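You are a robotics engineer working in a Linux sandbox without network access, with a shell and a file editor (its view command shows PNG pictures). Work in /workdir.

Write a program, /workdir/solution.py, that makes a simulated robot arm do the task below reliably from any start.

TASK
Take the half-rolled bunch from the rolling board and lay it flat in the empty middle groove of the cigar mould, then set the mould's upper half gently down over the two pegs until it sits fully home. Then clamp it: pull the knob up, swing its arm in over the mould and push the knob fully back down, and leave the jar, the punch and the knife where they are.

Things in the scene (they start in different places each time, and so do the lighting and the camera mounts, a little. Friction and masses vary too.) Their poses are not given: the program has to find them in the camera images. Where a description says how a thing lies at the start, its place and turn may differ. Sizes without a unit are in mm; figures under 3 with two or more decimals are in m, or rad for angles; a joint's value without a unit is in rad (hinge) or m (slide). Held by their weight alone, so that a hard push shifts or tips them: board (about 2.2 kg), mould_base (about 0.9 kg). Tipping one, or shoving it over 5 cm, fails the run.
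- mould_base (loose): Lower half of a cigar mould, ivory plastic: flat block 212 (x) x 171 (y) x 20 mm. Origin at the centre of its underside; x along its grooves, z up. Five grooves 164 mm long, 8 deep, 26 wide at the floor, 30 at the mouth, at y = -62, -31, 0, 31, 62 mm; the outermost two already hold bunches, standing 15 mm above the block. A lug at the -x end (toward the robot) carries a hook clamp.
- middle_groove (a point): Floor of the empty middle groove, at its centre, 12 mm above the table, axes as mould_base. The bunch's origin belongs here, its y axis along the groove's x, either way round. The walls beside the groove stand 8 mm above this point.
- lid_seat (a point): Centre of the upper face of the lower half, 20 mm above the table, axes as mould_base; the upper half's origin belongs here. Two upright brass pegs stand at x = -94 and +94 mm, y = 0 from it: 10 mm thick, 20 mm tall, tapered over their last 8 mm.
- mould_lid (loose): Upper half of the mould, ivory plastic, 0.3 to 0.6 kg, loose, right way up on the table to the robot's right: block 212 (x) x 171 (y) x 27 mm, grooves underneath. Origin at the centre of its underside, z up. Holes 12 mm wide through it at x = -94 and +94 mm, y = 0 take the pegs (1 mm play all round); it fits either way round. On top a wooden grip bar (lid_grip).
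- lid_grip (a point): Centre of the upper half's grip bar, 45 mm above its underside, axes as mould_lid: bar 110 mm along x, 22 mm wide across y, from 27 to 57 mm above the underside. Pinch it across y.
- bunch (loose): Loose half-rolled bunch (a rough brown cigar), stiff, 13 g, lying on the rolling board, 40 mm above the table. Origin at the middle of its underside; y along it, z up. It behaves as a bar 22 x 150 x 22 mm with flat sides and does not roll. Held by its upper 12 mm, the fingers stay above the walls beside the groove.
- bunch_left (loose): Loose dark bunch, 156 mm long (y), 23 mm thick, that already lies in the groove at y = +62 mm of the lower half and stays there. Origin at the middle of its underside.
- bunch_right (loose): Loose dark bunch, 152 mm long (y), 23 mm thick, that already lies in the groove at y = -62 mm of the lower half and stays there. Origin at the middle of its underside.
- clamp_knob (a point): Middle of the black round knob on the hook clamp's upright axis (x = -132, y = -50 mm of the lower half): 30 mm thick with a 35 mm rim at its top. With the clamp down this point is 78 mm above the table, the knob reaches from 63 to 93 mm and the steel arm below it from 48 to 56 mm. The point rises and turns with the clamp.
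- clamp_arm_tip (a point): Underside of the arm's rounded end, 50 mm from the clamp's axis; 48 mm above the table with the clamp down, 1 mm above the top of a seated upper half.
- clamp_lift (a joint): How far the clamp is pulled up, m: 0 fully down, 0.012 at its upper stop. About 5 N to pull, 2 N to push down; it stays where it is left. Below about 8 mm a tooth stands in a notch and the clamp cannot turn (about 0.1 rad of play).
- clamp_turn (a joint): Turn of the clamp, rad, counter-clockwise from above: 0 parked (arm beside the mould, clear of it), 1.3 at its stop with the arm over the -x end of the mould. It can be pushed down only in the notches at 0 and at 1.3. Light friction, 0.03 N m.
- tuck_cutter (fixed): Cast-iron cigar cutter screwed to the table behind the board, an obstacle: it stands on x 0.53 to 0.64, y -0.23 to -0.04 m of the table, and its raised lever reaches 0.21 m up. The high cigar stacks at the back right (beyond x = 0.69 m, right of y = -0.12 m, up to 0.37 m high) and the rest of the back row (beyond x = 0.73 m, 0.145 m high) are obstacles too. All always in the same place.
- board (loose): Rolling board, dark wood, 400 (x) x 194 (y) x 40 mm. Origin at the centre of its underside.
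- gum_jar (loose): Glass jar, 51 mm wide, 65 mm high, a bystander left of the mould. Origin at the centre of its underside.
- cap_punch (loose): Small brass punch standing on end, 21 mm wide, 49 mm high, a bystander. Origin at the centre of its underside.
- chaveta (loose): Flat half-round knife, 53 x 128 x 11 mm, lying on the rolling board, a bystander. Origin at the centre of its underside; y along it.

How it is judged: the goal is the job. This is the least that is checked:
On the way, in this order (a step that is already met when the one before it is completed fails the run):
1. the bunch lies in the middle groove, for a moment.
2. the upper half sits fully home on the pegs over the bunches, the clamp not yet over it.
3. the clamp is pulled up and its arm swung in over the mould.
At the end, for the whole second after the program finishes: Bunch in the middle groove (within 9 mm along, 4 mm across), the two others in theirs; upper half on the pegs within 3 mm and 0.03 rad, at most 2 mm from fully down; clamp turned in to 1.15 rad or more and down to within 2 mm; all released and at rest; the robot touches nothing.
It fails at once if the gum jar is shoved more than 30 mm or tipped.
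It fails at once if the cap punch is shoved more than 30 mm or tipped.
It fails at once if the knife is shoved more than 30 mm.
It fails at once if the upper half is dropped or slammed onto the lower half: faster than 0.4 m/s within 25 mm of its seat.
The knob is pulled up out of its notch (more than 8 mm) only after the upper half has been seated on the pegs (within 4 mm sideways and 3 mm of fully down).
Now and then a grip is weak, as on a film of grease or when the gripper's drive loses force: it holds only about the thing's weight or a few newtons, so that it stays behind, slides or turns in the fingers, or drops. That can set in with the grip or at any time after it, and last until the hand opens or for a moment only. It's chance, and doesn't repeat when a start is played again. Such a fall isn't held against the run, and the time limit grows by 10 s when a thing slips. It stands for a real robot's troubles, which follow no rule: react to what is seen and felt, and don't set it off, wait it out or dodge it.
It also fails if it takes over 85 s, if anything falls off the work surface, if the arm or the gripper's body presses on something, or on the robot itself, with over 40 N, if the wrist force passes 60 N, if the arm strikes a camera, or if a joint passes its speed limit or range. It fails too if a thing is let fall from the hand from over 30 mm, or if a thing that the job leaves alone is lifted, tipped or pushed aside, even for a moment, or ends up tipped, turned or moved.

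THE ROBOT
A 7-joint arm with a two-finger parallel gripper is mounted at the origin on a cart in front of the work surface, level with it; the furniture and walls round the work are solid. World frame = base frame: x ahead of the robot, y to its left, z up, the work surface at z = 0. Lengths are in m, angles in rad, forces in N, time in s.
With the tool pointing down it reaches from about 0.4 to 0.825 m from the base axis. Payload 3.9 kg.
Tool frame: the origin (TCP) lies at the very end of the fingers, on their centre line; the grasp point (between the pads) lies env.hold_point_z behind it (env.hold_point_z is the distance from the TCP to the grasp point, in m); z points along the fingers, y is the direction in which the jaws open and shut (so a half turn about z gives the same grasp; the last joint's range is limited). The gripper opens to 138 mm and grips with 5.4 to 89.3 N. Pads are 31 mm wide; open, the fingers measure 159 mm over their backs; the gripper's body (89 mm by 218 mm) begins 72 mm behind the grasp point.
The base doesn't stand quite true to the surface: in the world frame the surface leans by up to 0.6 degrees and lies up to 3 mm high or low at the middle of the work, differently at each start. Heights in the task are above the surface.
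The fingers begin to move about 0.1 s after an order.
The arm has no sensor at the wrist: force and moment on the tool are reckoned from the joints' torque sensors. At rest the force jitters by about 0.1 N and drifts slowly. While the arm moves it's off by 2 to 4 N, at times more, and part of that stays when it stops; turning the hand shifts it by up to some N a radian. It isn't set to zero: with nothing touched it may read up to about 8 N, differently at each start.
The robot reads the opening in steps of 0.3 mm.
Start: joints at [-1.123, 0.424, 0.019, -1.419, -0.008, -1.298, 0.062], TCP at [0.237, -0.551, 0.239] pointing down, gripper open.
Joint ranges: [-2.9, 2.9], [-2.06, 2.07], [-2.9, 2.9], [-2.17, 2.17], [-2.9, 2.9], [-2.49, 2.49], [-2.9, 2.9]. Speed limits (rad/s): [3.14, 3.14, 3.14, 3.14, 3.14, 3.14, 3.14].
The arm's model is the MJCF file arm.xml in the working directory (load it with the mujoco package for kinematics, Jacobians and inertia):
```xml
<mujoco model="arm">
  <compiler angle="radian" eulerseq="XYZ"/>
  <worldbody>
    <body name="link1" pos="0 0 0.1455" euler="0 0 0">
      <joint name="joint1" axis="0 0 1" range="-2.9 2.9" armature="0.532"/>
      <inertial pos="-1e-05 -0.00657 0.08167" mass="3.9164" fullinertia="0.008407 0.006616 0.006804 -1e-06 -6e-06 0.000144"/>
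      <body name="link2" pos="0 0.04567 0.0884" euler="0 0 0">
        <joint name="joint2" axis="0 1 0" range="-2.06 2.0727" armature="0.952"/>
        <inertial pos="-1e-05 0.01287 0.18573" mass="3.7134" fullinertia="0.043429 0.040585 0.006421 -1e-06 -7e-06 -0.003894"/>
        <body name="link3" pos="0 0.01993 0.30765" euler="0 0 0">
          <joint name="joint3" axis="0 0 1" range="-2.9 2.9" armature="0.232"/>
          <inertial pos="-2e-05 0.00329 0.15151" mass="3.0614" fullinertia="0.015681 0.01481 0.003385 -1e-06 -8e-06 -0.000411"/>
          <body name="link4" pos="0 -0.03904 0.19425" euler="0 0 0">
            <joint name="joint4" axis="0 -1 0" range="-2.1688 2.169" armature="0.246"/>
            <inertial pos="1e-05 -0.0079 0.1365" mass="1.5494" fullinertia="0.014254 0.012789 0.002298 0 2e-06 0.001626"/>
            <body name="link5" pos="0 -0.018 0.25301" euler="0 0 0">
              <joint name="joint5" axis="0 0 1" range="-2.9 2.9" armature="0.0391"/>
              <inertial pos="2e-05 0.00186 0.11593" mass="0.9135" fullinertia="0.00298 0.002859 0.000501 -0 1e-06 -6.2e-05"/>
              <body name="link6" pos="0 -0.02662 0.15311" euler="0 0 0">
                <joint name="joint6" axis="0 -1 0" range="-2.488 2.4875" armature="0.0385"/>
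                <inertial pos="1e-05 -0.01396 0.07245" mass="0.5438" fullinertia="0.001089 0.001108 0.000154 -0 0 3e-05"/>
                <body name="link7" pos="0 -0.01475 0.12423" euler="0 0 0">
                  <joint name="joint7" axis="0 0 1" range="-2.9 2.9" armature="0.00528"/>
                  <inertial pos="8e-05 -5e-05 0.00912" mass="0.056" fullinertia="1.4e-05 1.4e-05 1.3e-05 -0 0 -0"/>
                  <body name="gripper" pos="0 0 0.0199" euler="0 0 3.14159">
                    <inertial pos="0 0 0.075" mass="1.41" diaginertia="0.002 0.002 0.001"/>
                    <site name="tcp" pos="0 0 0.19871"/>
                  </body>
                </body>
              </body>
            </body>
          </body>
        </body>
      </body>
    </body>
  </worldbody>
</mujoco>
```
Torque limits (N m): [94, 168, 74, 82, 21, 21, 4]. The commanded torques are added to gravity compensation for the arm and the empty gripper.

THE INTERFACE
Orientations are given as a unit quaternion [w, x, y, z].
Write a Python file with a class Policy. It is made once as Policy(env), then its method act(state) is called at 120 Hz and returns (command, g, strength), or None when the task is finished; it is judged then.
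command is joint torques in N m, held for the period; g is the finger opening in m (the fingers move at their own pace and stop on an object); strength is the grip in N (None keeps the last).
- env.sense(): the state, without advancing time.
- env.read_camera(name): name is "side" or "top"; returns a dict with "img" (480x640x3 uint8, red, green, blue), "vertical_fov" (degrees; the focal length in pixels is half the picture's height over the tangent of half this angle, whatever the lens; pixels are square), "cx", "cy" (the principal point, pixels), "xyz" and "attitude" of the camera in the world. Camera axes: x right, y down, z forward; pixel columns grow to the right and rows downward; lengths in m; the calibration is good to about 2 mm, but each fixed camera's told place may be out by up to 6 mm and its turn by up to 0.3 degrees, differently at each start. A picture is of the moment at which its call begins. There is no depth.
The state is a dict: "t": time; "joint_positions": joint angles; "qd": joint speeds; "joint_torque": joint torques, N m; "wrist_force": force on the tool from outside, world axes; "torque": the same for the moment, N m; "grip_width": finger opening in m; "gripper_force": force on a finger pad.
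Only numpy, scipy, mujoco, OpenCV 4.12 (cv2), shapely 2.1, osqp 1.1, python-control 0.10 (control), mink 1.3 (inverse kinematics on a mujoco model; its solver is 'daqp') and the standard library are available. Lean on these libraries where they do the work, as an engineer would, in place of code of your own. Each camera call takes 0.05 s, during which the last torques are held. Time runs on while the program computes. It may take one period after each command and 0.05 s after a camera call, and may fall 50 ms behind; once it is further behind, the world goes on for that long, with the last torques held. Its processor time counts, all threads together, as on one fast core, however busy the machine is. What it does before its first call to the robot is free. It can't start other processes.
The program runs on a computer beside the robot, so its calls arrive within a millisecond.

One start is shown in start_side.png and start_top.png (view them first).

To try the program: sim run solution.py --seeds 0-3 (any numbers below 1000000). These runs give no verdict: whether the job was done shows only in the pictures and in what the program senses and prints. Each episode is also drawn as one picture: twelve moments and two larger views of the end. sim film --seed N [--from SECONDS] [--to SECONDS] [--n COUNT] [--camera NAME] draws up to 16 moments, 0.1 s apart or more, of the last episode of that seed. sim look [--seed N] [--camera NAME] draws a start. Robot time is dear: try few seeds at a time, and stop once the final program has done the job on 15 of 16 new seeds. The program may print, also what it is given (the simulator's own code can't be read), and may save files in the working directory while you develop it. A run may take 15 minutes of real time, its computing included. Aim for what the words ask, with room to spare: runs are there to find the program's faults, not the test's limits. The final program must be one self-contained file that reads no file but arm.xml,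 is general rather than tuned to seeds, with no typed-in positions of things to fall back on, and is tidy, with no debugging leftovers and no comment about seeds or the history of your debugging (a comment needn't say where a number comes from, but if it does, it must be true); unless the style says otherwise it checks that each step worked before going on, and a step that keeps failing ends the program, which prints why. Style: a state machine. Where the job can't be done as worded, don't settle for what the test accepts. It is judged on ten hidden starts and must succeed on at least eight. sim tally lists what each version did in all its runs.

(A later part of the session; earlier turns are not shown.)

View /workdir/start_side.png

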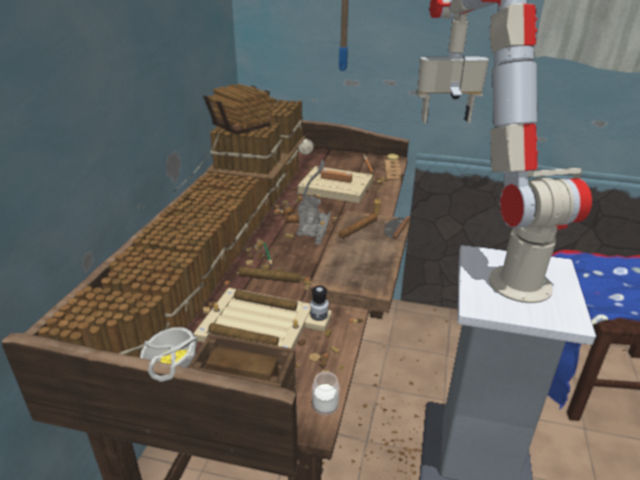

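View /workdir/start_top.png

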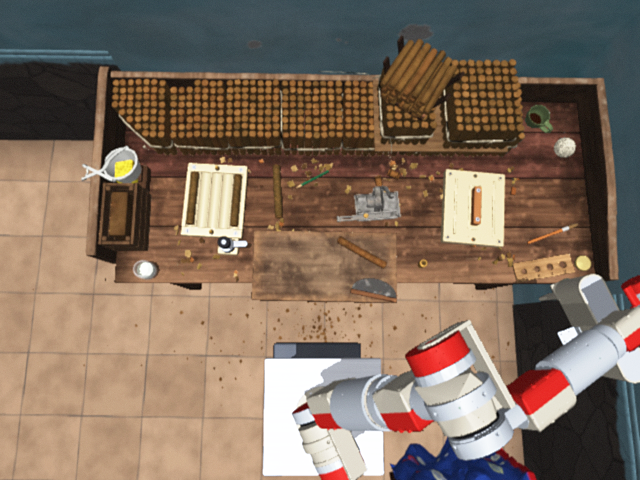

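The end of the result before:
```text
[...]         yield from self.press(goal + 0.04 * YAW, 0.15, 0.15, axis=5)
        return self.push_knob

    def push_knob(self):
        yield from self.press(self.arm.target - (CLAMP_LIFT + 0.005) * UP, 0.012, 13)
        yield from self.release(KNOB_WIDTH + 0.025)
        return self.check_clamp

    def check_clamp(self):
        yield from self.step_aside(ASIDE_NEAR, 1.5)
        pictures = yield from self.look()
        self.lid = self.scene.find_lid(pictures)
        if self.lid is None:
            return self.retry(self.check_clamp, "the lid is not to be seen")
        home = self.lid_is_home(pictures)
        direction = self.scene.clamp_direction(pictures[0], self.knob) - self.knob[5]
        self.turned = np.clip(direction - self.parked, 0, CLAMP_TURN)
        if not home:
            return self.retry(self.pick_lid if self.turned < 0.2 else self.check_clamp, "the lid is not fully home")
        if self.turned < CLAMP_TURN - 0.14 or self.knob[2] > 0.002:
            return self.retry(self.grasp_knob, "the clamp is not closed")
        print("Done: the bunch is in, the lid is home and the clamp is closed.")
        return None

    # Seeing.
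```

```bash
cd /workdir; cat > ends.py <<'E'
import sys,glob,cv2,numpy as np,os
T=[]
for s in range(int(sys.argv[1]),int(sys.argv[2])+1):
    im=cv2.imread(max(glob.glob(f'pics/film_*_{s}.png'),key=os.path.getmtime))
    a=cv2.resize(im[60:210,80:220],(280,300));b=cv2.resize(im[810:960,110:460],(700,300),interpolation=cv2.INTER_CUBIC);c=cv2.resize(im[860:1080,750:1010],(355,300))
    t=np.hstack([a,b,c]);cv2.putText(t,str(s),(5,25),0,.8,(0,255,255),2);T.append(t)
cv2.imwrite('a.png',np.vstack(T))
E
sim run solution.py --seeds 100-105; python ends.py 100 105
```

View /workdir/a.png

```text
seed 100: ran (48.61 s, 1.32 s of it while the program computed)
  peaks (forces smoothed over 0.04 s; joint_speed as a share of its limit): {'wrist_N': 14.11, 'joint_speed': 0.7}
  printed:
    Done: the bunch is in, the lid is home and the clamp is closed.
seed 101: ran (45.77 s, 1.33 s of it while the program computed)
  peaks (forces smoothed over 0.04 s; joint_speed as a share of its limit): {'wrist_N': 16.73, 'joint_speed': 0.71}
  printed:
    Done: the bunch is in, the lid is home and the clamp is closed.
seed 102: ran (46.78 s, 1.21 s of it while the program computed)
  peaks (forces smoothed over 0.04 s; joint_speed as a share of its limit): {'wrist_N': 12.09, 'joint_speed': 0.72}
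  printed:
    Done: the bunch is in, the lid is home and the clamp is closed.
seed 103: ran (45.84 s, 1.24 s of it while the program computed)
  peaks (forces smoothed over 0.04 s; joint_speed as a share of its limit): {'wrist_N': 14.93, 'joint_speed': 0.72}
  printed:
    Done: the bunch is in, the lid is home and the clamp is closed.
seed 104: ran (46.86 s, 1.21 s of it while the program computed)
  peaks (forces smoothed over 0.04 s; joint_speed as a share of its limit): {'wrist_N': 15.44, 'joint_speed': 0.71}
  printed:
    Done: the bunch is in, the lid is home and the clamp is closed.
seed 105: ran (47.03 s, 1.24 s of it while the program computed)
  peaks (forces smoothed over 0.04 s; joint_speed as a share of its limit): {'wrist_N': 14.06, 'joint_speed': 0.71}
  printed:
    Done: the bunch is in, the lid is home and the clamp is closed.
seed 100 drawn, picture: /workdir/pics/film_28_100.png
seed 101 drawn, picture: /workdir/pics/film_28_101.png
seed 102 drawn, picture: /workdir/pics/film_28_102.png
seed 103 drawn, picture: /workdir/pics/film_28_103.png
seed 104 drawn, picture: /workdir/pics/film_28_104.png
seed 105 drawn, picture: /workdir/pics/film_28_105.png
6 run
```

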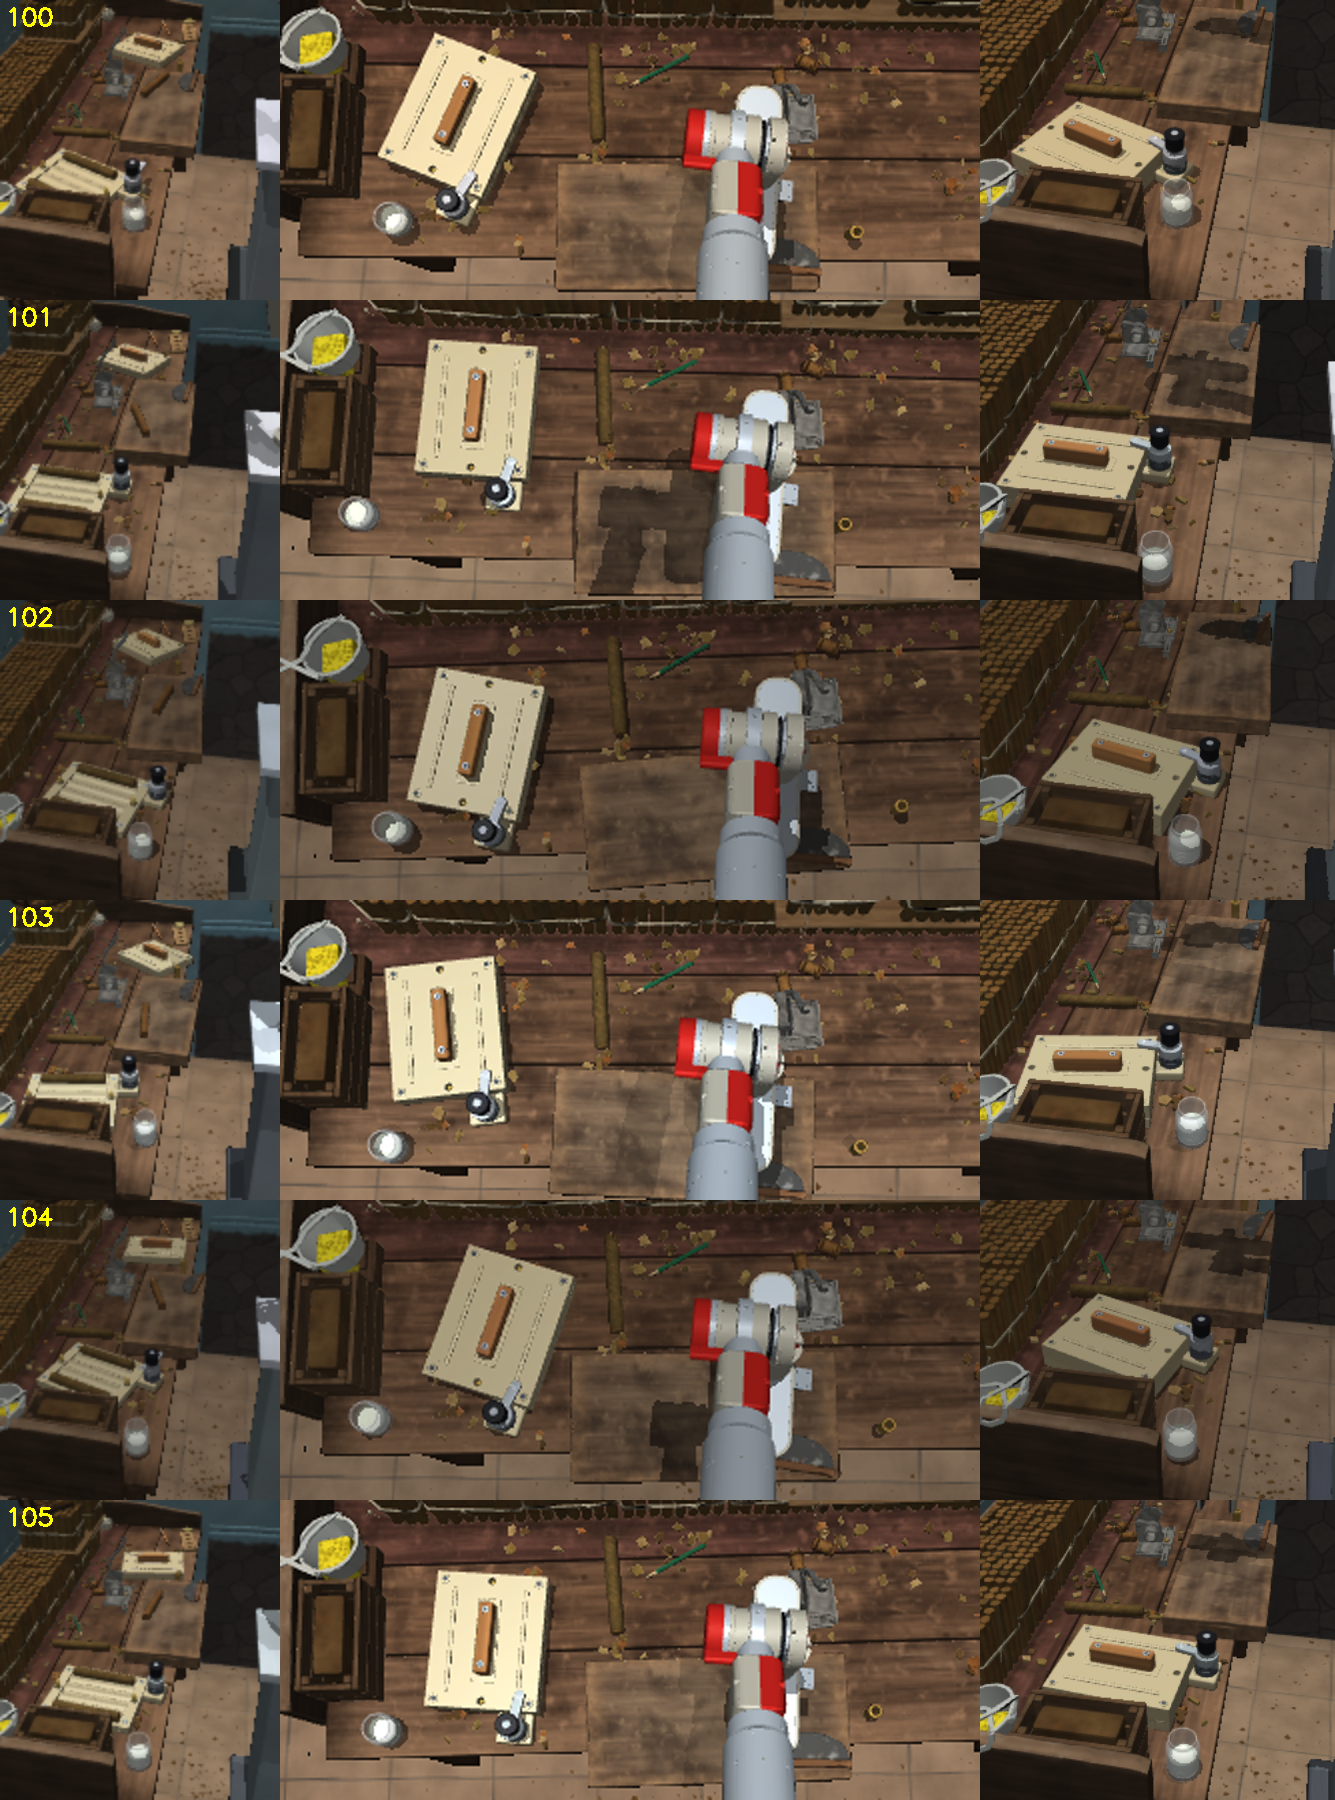

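```bash
cd /workdir; sim run solution.py --seeds 106-110 | grep -v drawn; python ends.py 106 110
```

View /workdir/a.png

```text
seed 106: ran (46.88 s, 1.23 s of it while the program computed)
  peaks (forces smoothed over 0.04 s; joint_speed as a share of its limit): {'wrist_N': 12.42, 'joint_speed': 0.71}
  printed:
    Done: the bunch is in, the lid is home and the clamp is closed.
seed 107: ran (47.59 s, 1.32 s of it while the program computed)
  peaks (forces smoothed over 0.04 s; joint_speed as a share of its limit): {'wrist_N': 12.69, 'joint_speed': 0.71}
  printed:
    Done: the bunch is in, the lid is home and the clamp is closed.
seed 108: ran (53.11 s, 1.54 s of it while the program computed)
  peaks (forces smoothed over 0.04 s; joint_speed as a share of its limit): {'wrist_N': 11.52, 'joint_speed': 0.75}
  printed:
    10.3 s: no firm grip on the bunch; going to seek_bunch.
    Done: the bunch is in, the lid is home and the clamp is closed.
seed 109: ran (46.84 s, 1.37 s of it while the program computed)
  peaks (forces smoothed over 0.04 s; joint_speed as a share of its limit): {'wrist_N': 10.88, 'joint_speed': 0.74}
  printed:
    Done: the bunch is in, the lid is home and the clamp is closed.
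seed 110: ran (46.13 s, 1.38 s of it while the program computed)
  peaks (forces smoothed over 0.04 s; joint_speed as a share of its limit): {'wrist_N': 14.37, 'joint_speed': 0.71}
  printed:
    Done: the bunch is in, the lid is home and the clamp is closed.
5 run
```

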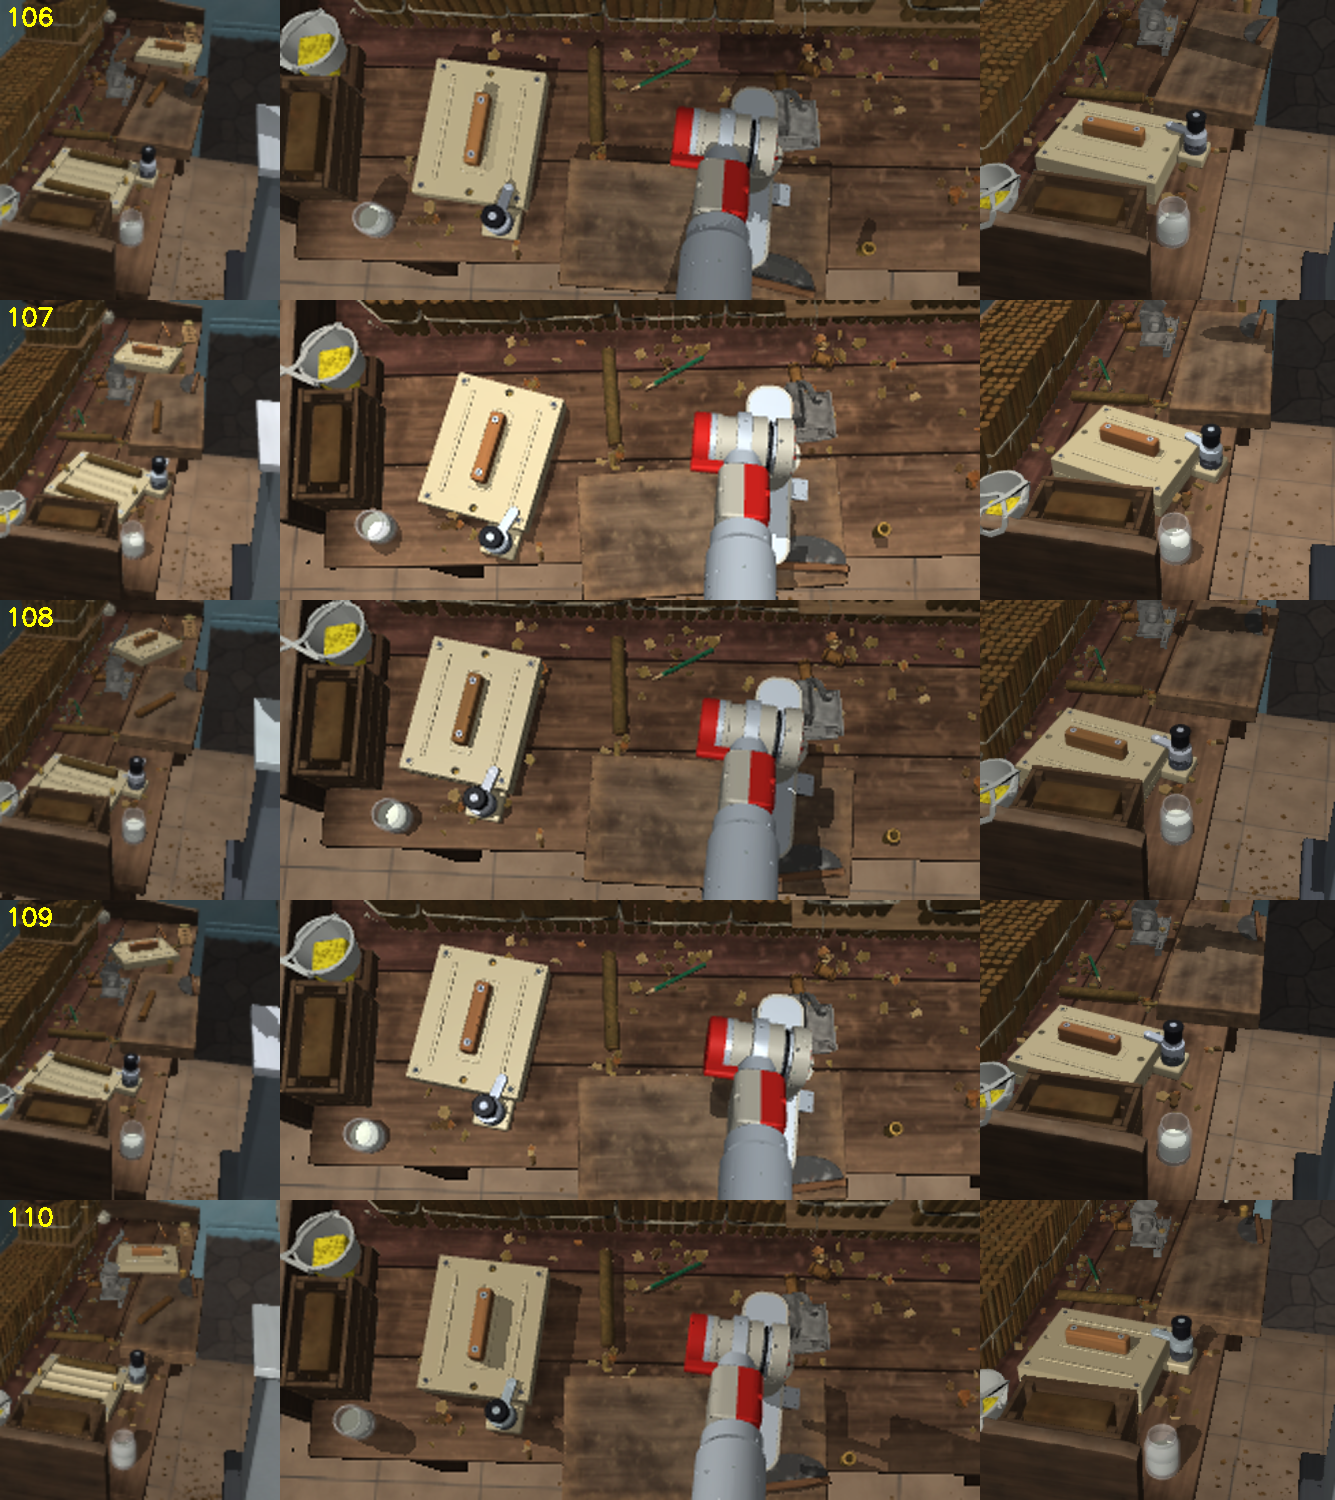

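```bash
cd /workdir; cp $(sim film --seed 108 --from 8.4 --to 11 --n 8 --camera side | grep -oP '/workdir/\S+png') b.png; sim run solution.py --seeds 111-115 | grep -v drawn; python ends.py 111 115; sim tally | tail -12
```

View /workdir/a.png

View /workdir/b.png

```text
seed 111: ran (44.7 s, 1.35 s of it while the program computed)
  peaks (forces smoothed over 0.04 s; joint_speed as a share of its limit): {'wrist_N': 13.48, 'joint_speed': 0.71}
  printed:
    Done: the bunch is in, the lid is home and the clamp is closed.
seed 112: ran (47.42 s, 1.43 s of it while the program computed)
  peaks (forces smoothed over 0.04 s; joint_speed as a share of its limit): {'wrist_N': 15.47, 'joint_speed': 0.73}
  printed:
    Done: the bunch is in, the lid is home and the clamp is closed.
seed 113: ran (46.6 s, 1.31 s of it while the program computed)
  peaks (forces smoothed over 0.04 s; joint_speed as a share of its limit): {'wrist_N': 15.19, 'joint_speed': 0.72}
  printed:
    Done: the bunch is in, the lid is home and the clamp is closed.
seed 114: ran (46.25 s, 1.36 s of it while the program computed)
  peaks (forces smoothed over 0.04 s; joint_speed as a share of its limit): {'wrist_N': 15.71, 'joint_speed': 0.71}
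  printed:
    Done: the bunch is in, the lid is home and the clamp is closed.
seed 115: ran (52.69 s, 1.39 s of it while the program computed)
  peaks (forces smoothed over 0.04 s; joint_speed as a share of its limit): {'wrist_N': 15.15, 'joint_speed': 0.72}
  printed:
    10.4 s: no firm grip on the bunch; going to seek_bunch.
    Done: the bunch is in, the lid is home and the clamp is closed.
5 run
version 1, grab.py: 2 runs, on seeds 0-1; peak wrist force 5 N, highest fall 0 mm, largest shift of a thing to be left alone 0 mm
version 2, grab.py: 6 runs, on seeds 2-7; peak wrist force 5 N, highest fall 0 mm, largest shift of a thing to be left alone 0 mm
version 3, probe.py: 1 runs, on seeds 0; peak wrist force 13 N, highest fall 0 mm, largest shift of a thing to be left alone 0 mm
version 4, t.py: 1 runs, on seeds 1; peak wrist force 5 N, highest fall 0 mm, largest shift of a thing to be left alone 0 mm
version 5, t.py: 1 runs, on seeds 0; peak wrist force 27 N, highest fall 0 mm, largest shift of a thing to be left alone 0 mm
version 6, t.py: 4 runs, on seeds 1-4; peak wrist force 15 N, highest fall 0 mm, largest shift of a thing to be left alone 0 mm
version 7, t.py: 3 runs, on seeds 5-7; peak wrist force 21 N, highest fall 64 mm, largest shift of a thing to be left alone 1 mm
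version 8, t.py: 3 runs, on seeds 1,5,7; peak wrist force 16 N, highest fall 75 mm, largest shift of a thing to be left alone 6 mm
version 9, t.py: 1 runs, on seeds 7; peak wrist force 17 N, highest fall 74 mm, largest shift of a thing to be left alone 0 mm
version 10, solution.py as it stands: 16 runs, on seeds 100-115; peak wrist force 17 N, highest fall 0 mm, largest shift of a thing to be left alone 0 mm
```

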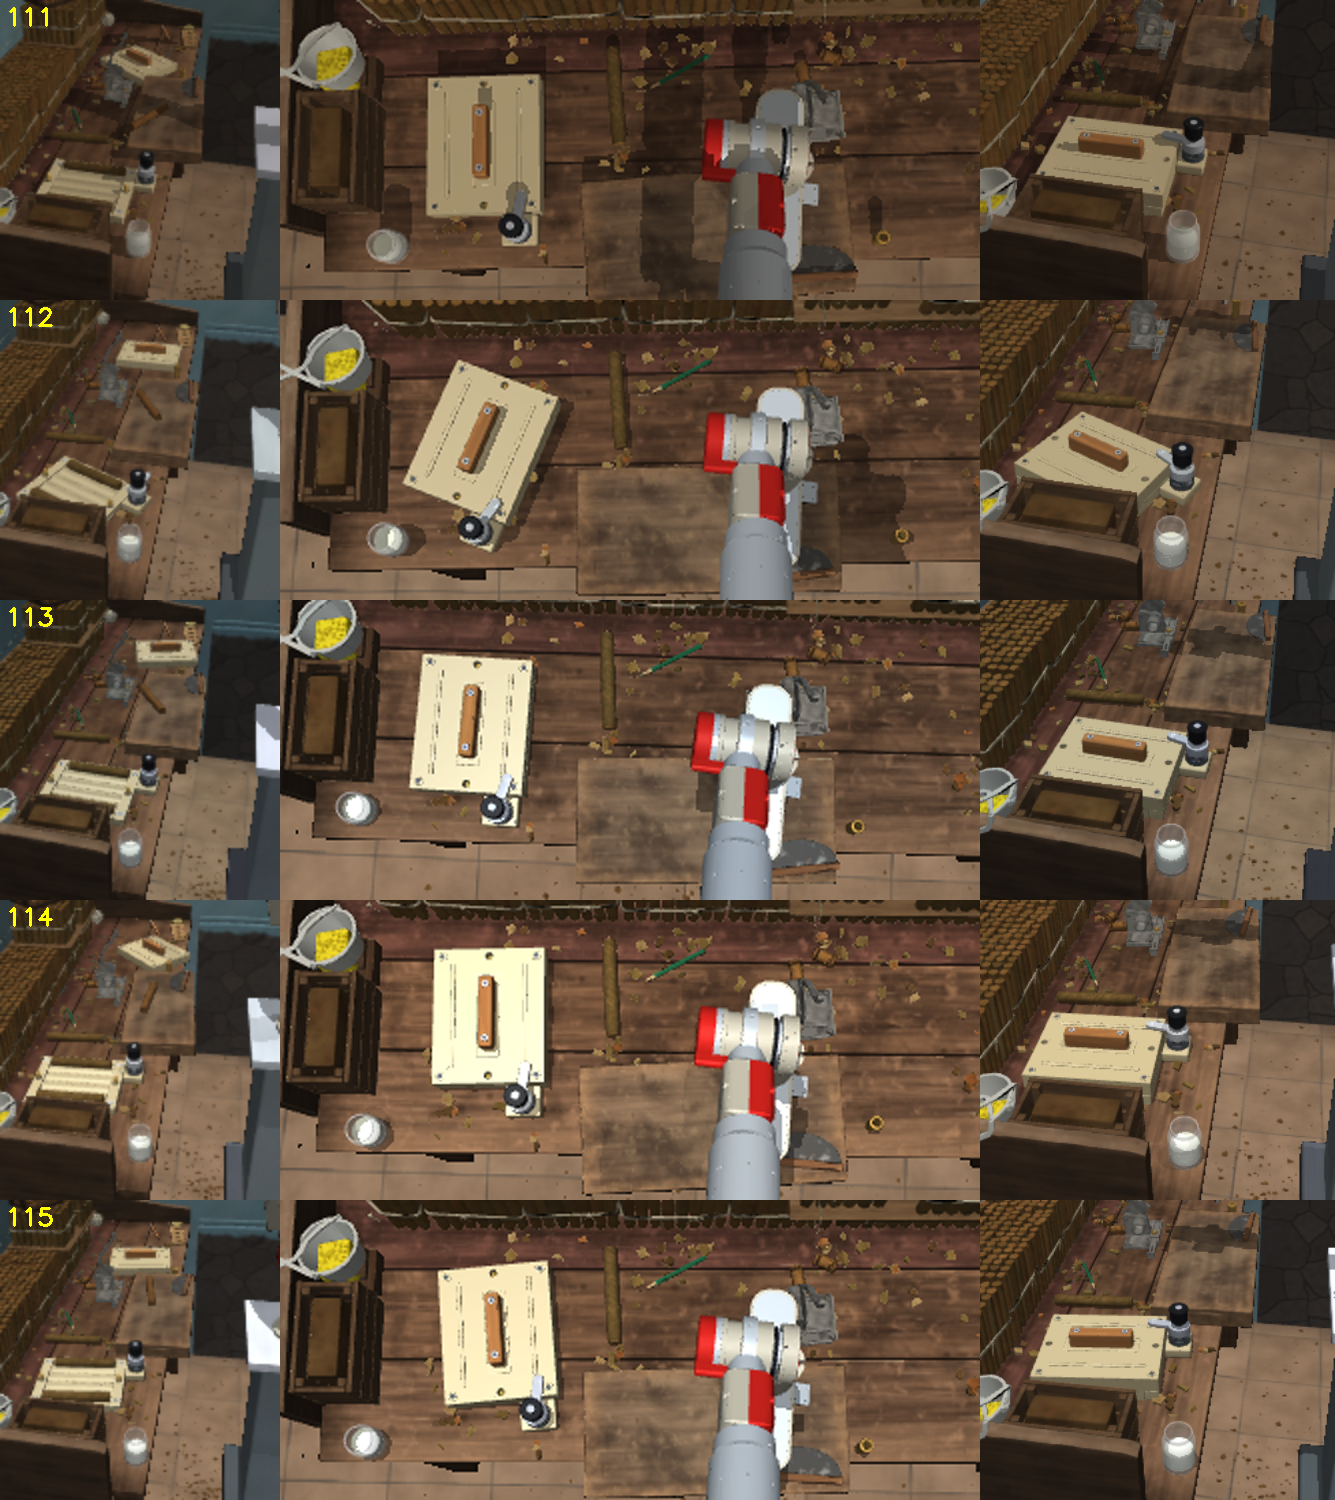

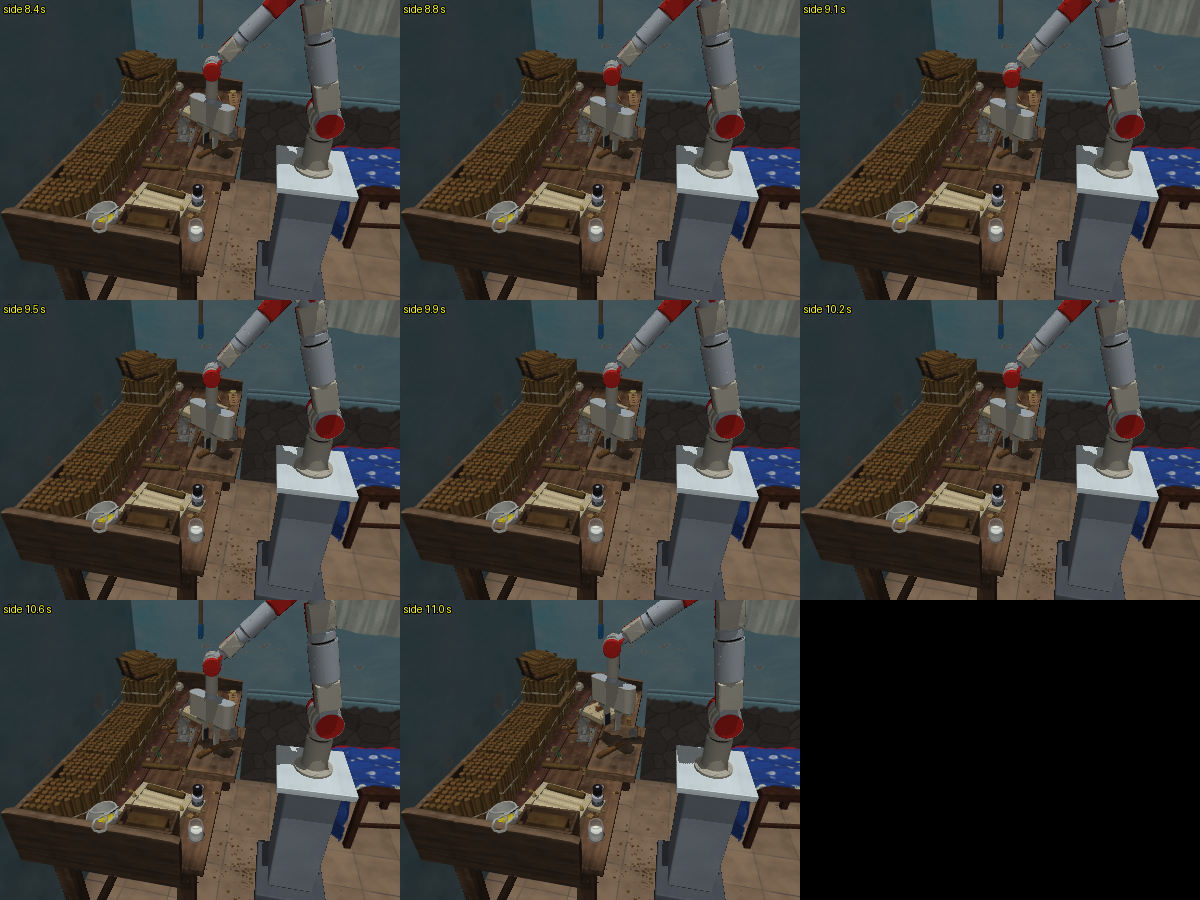

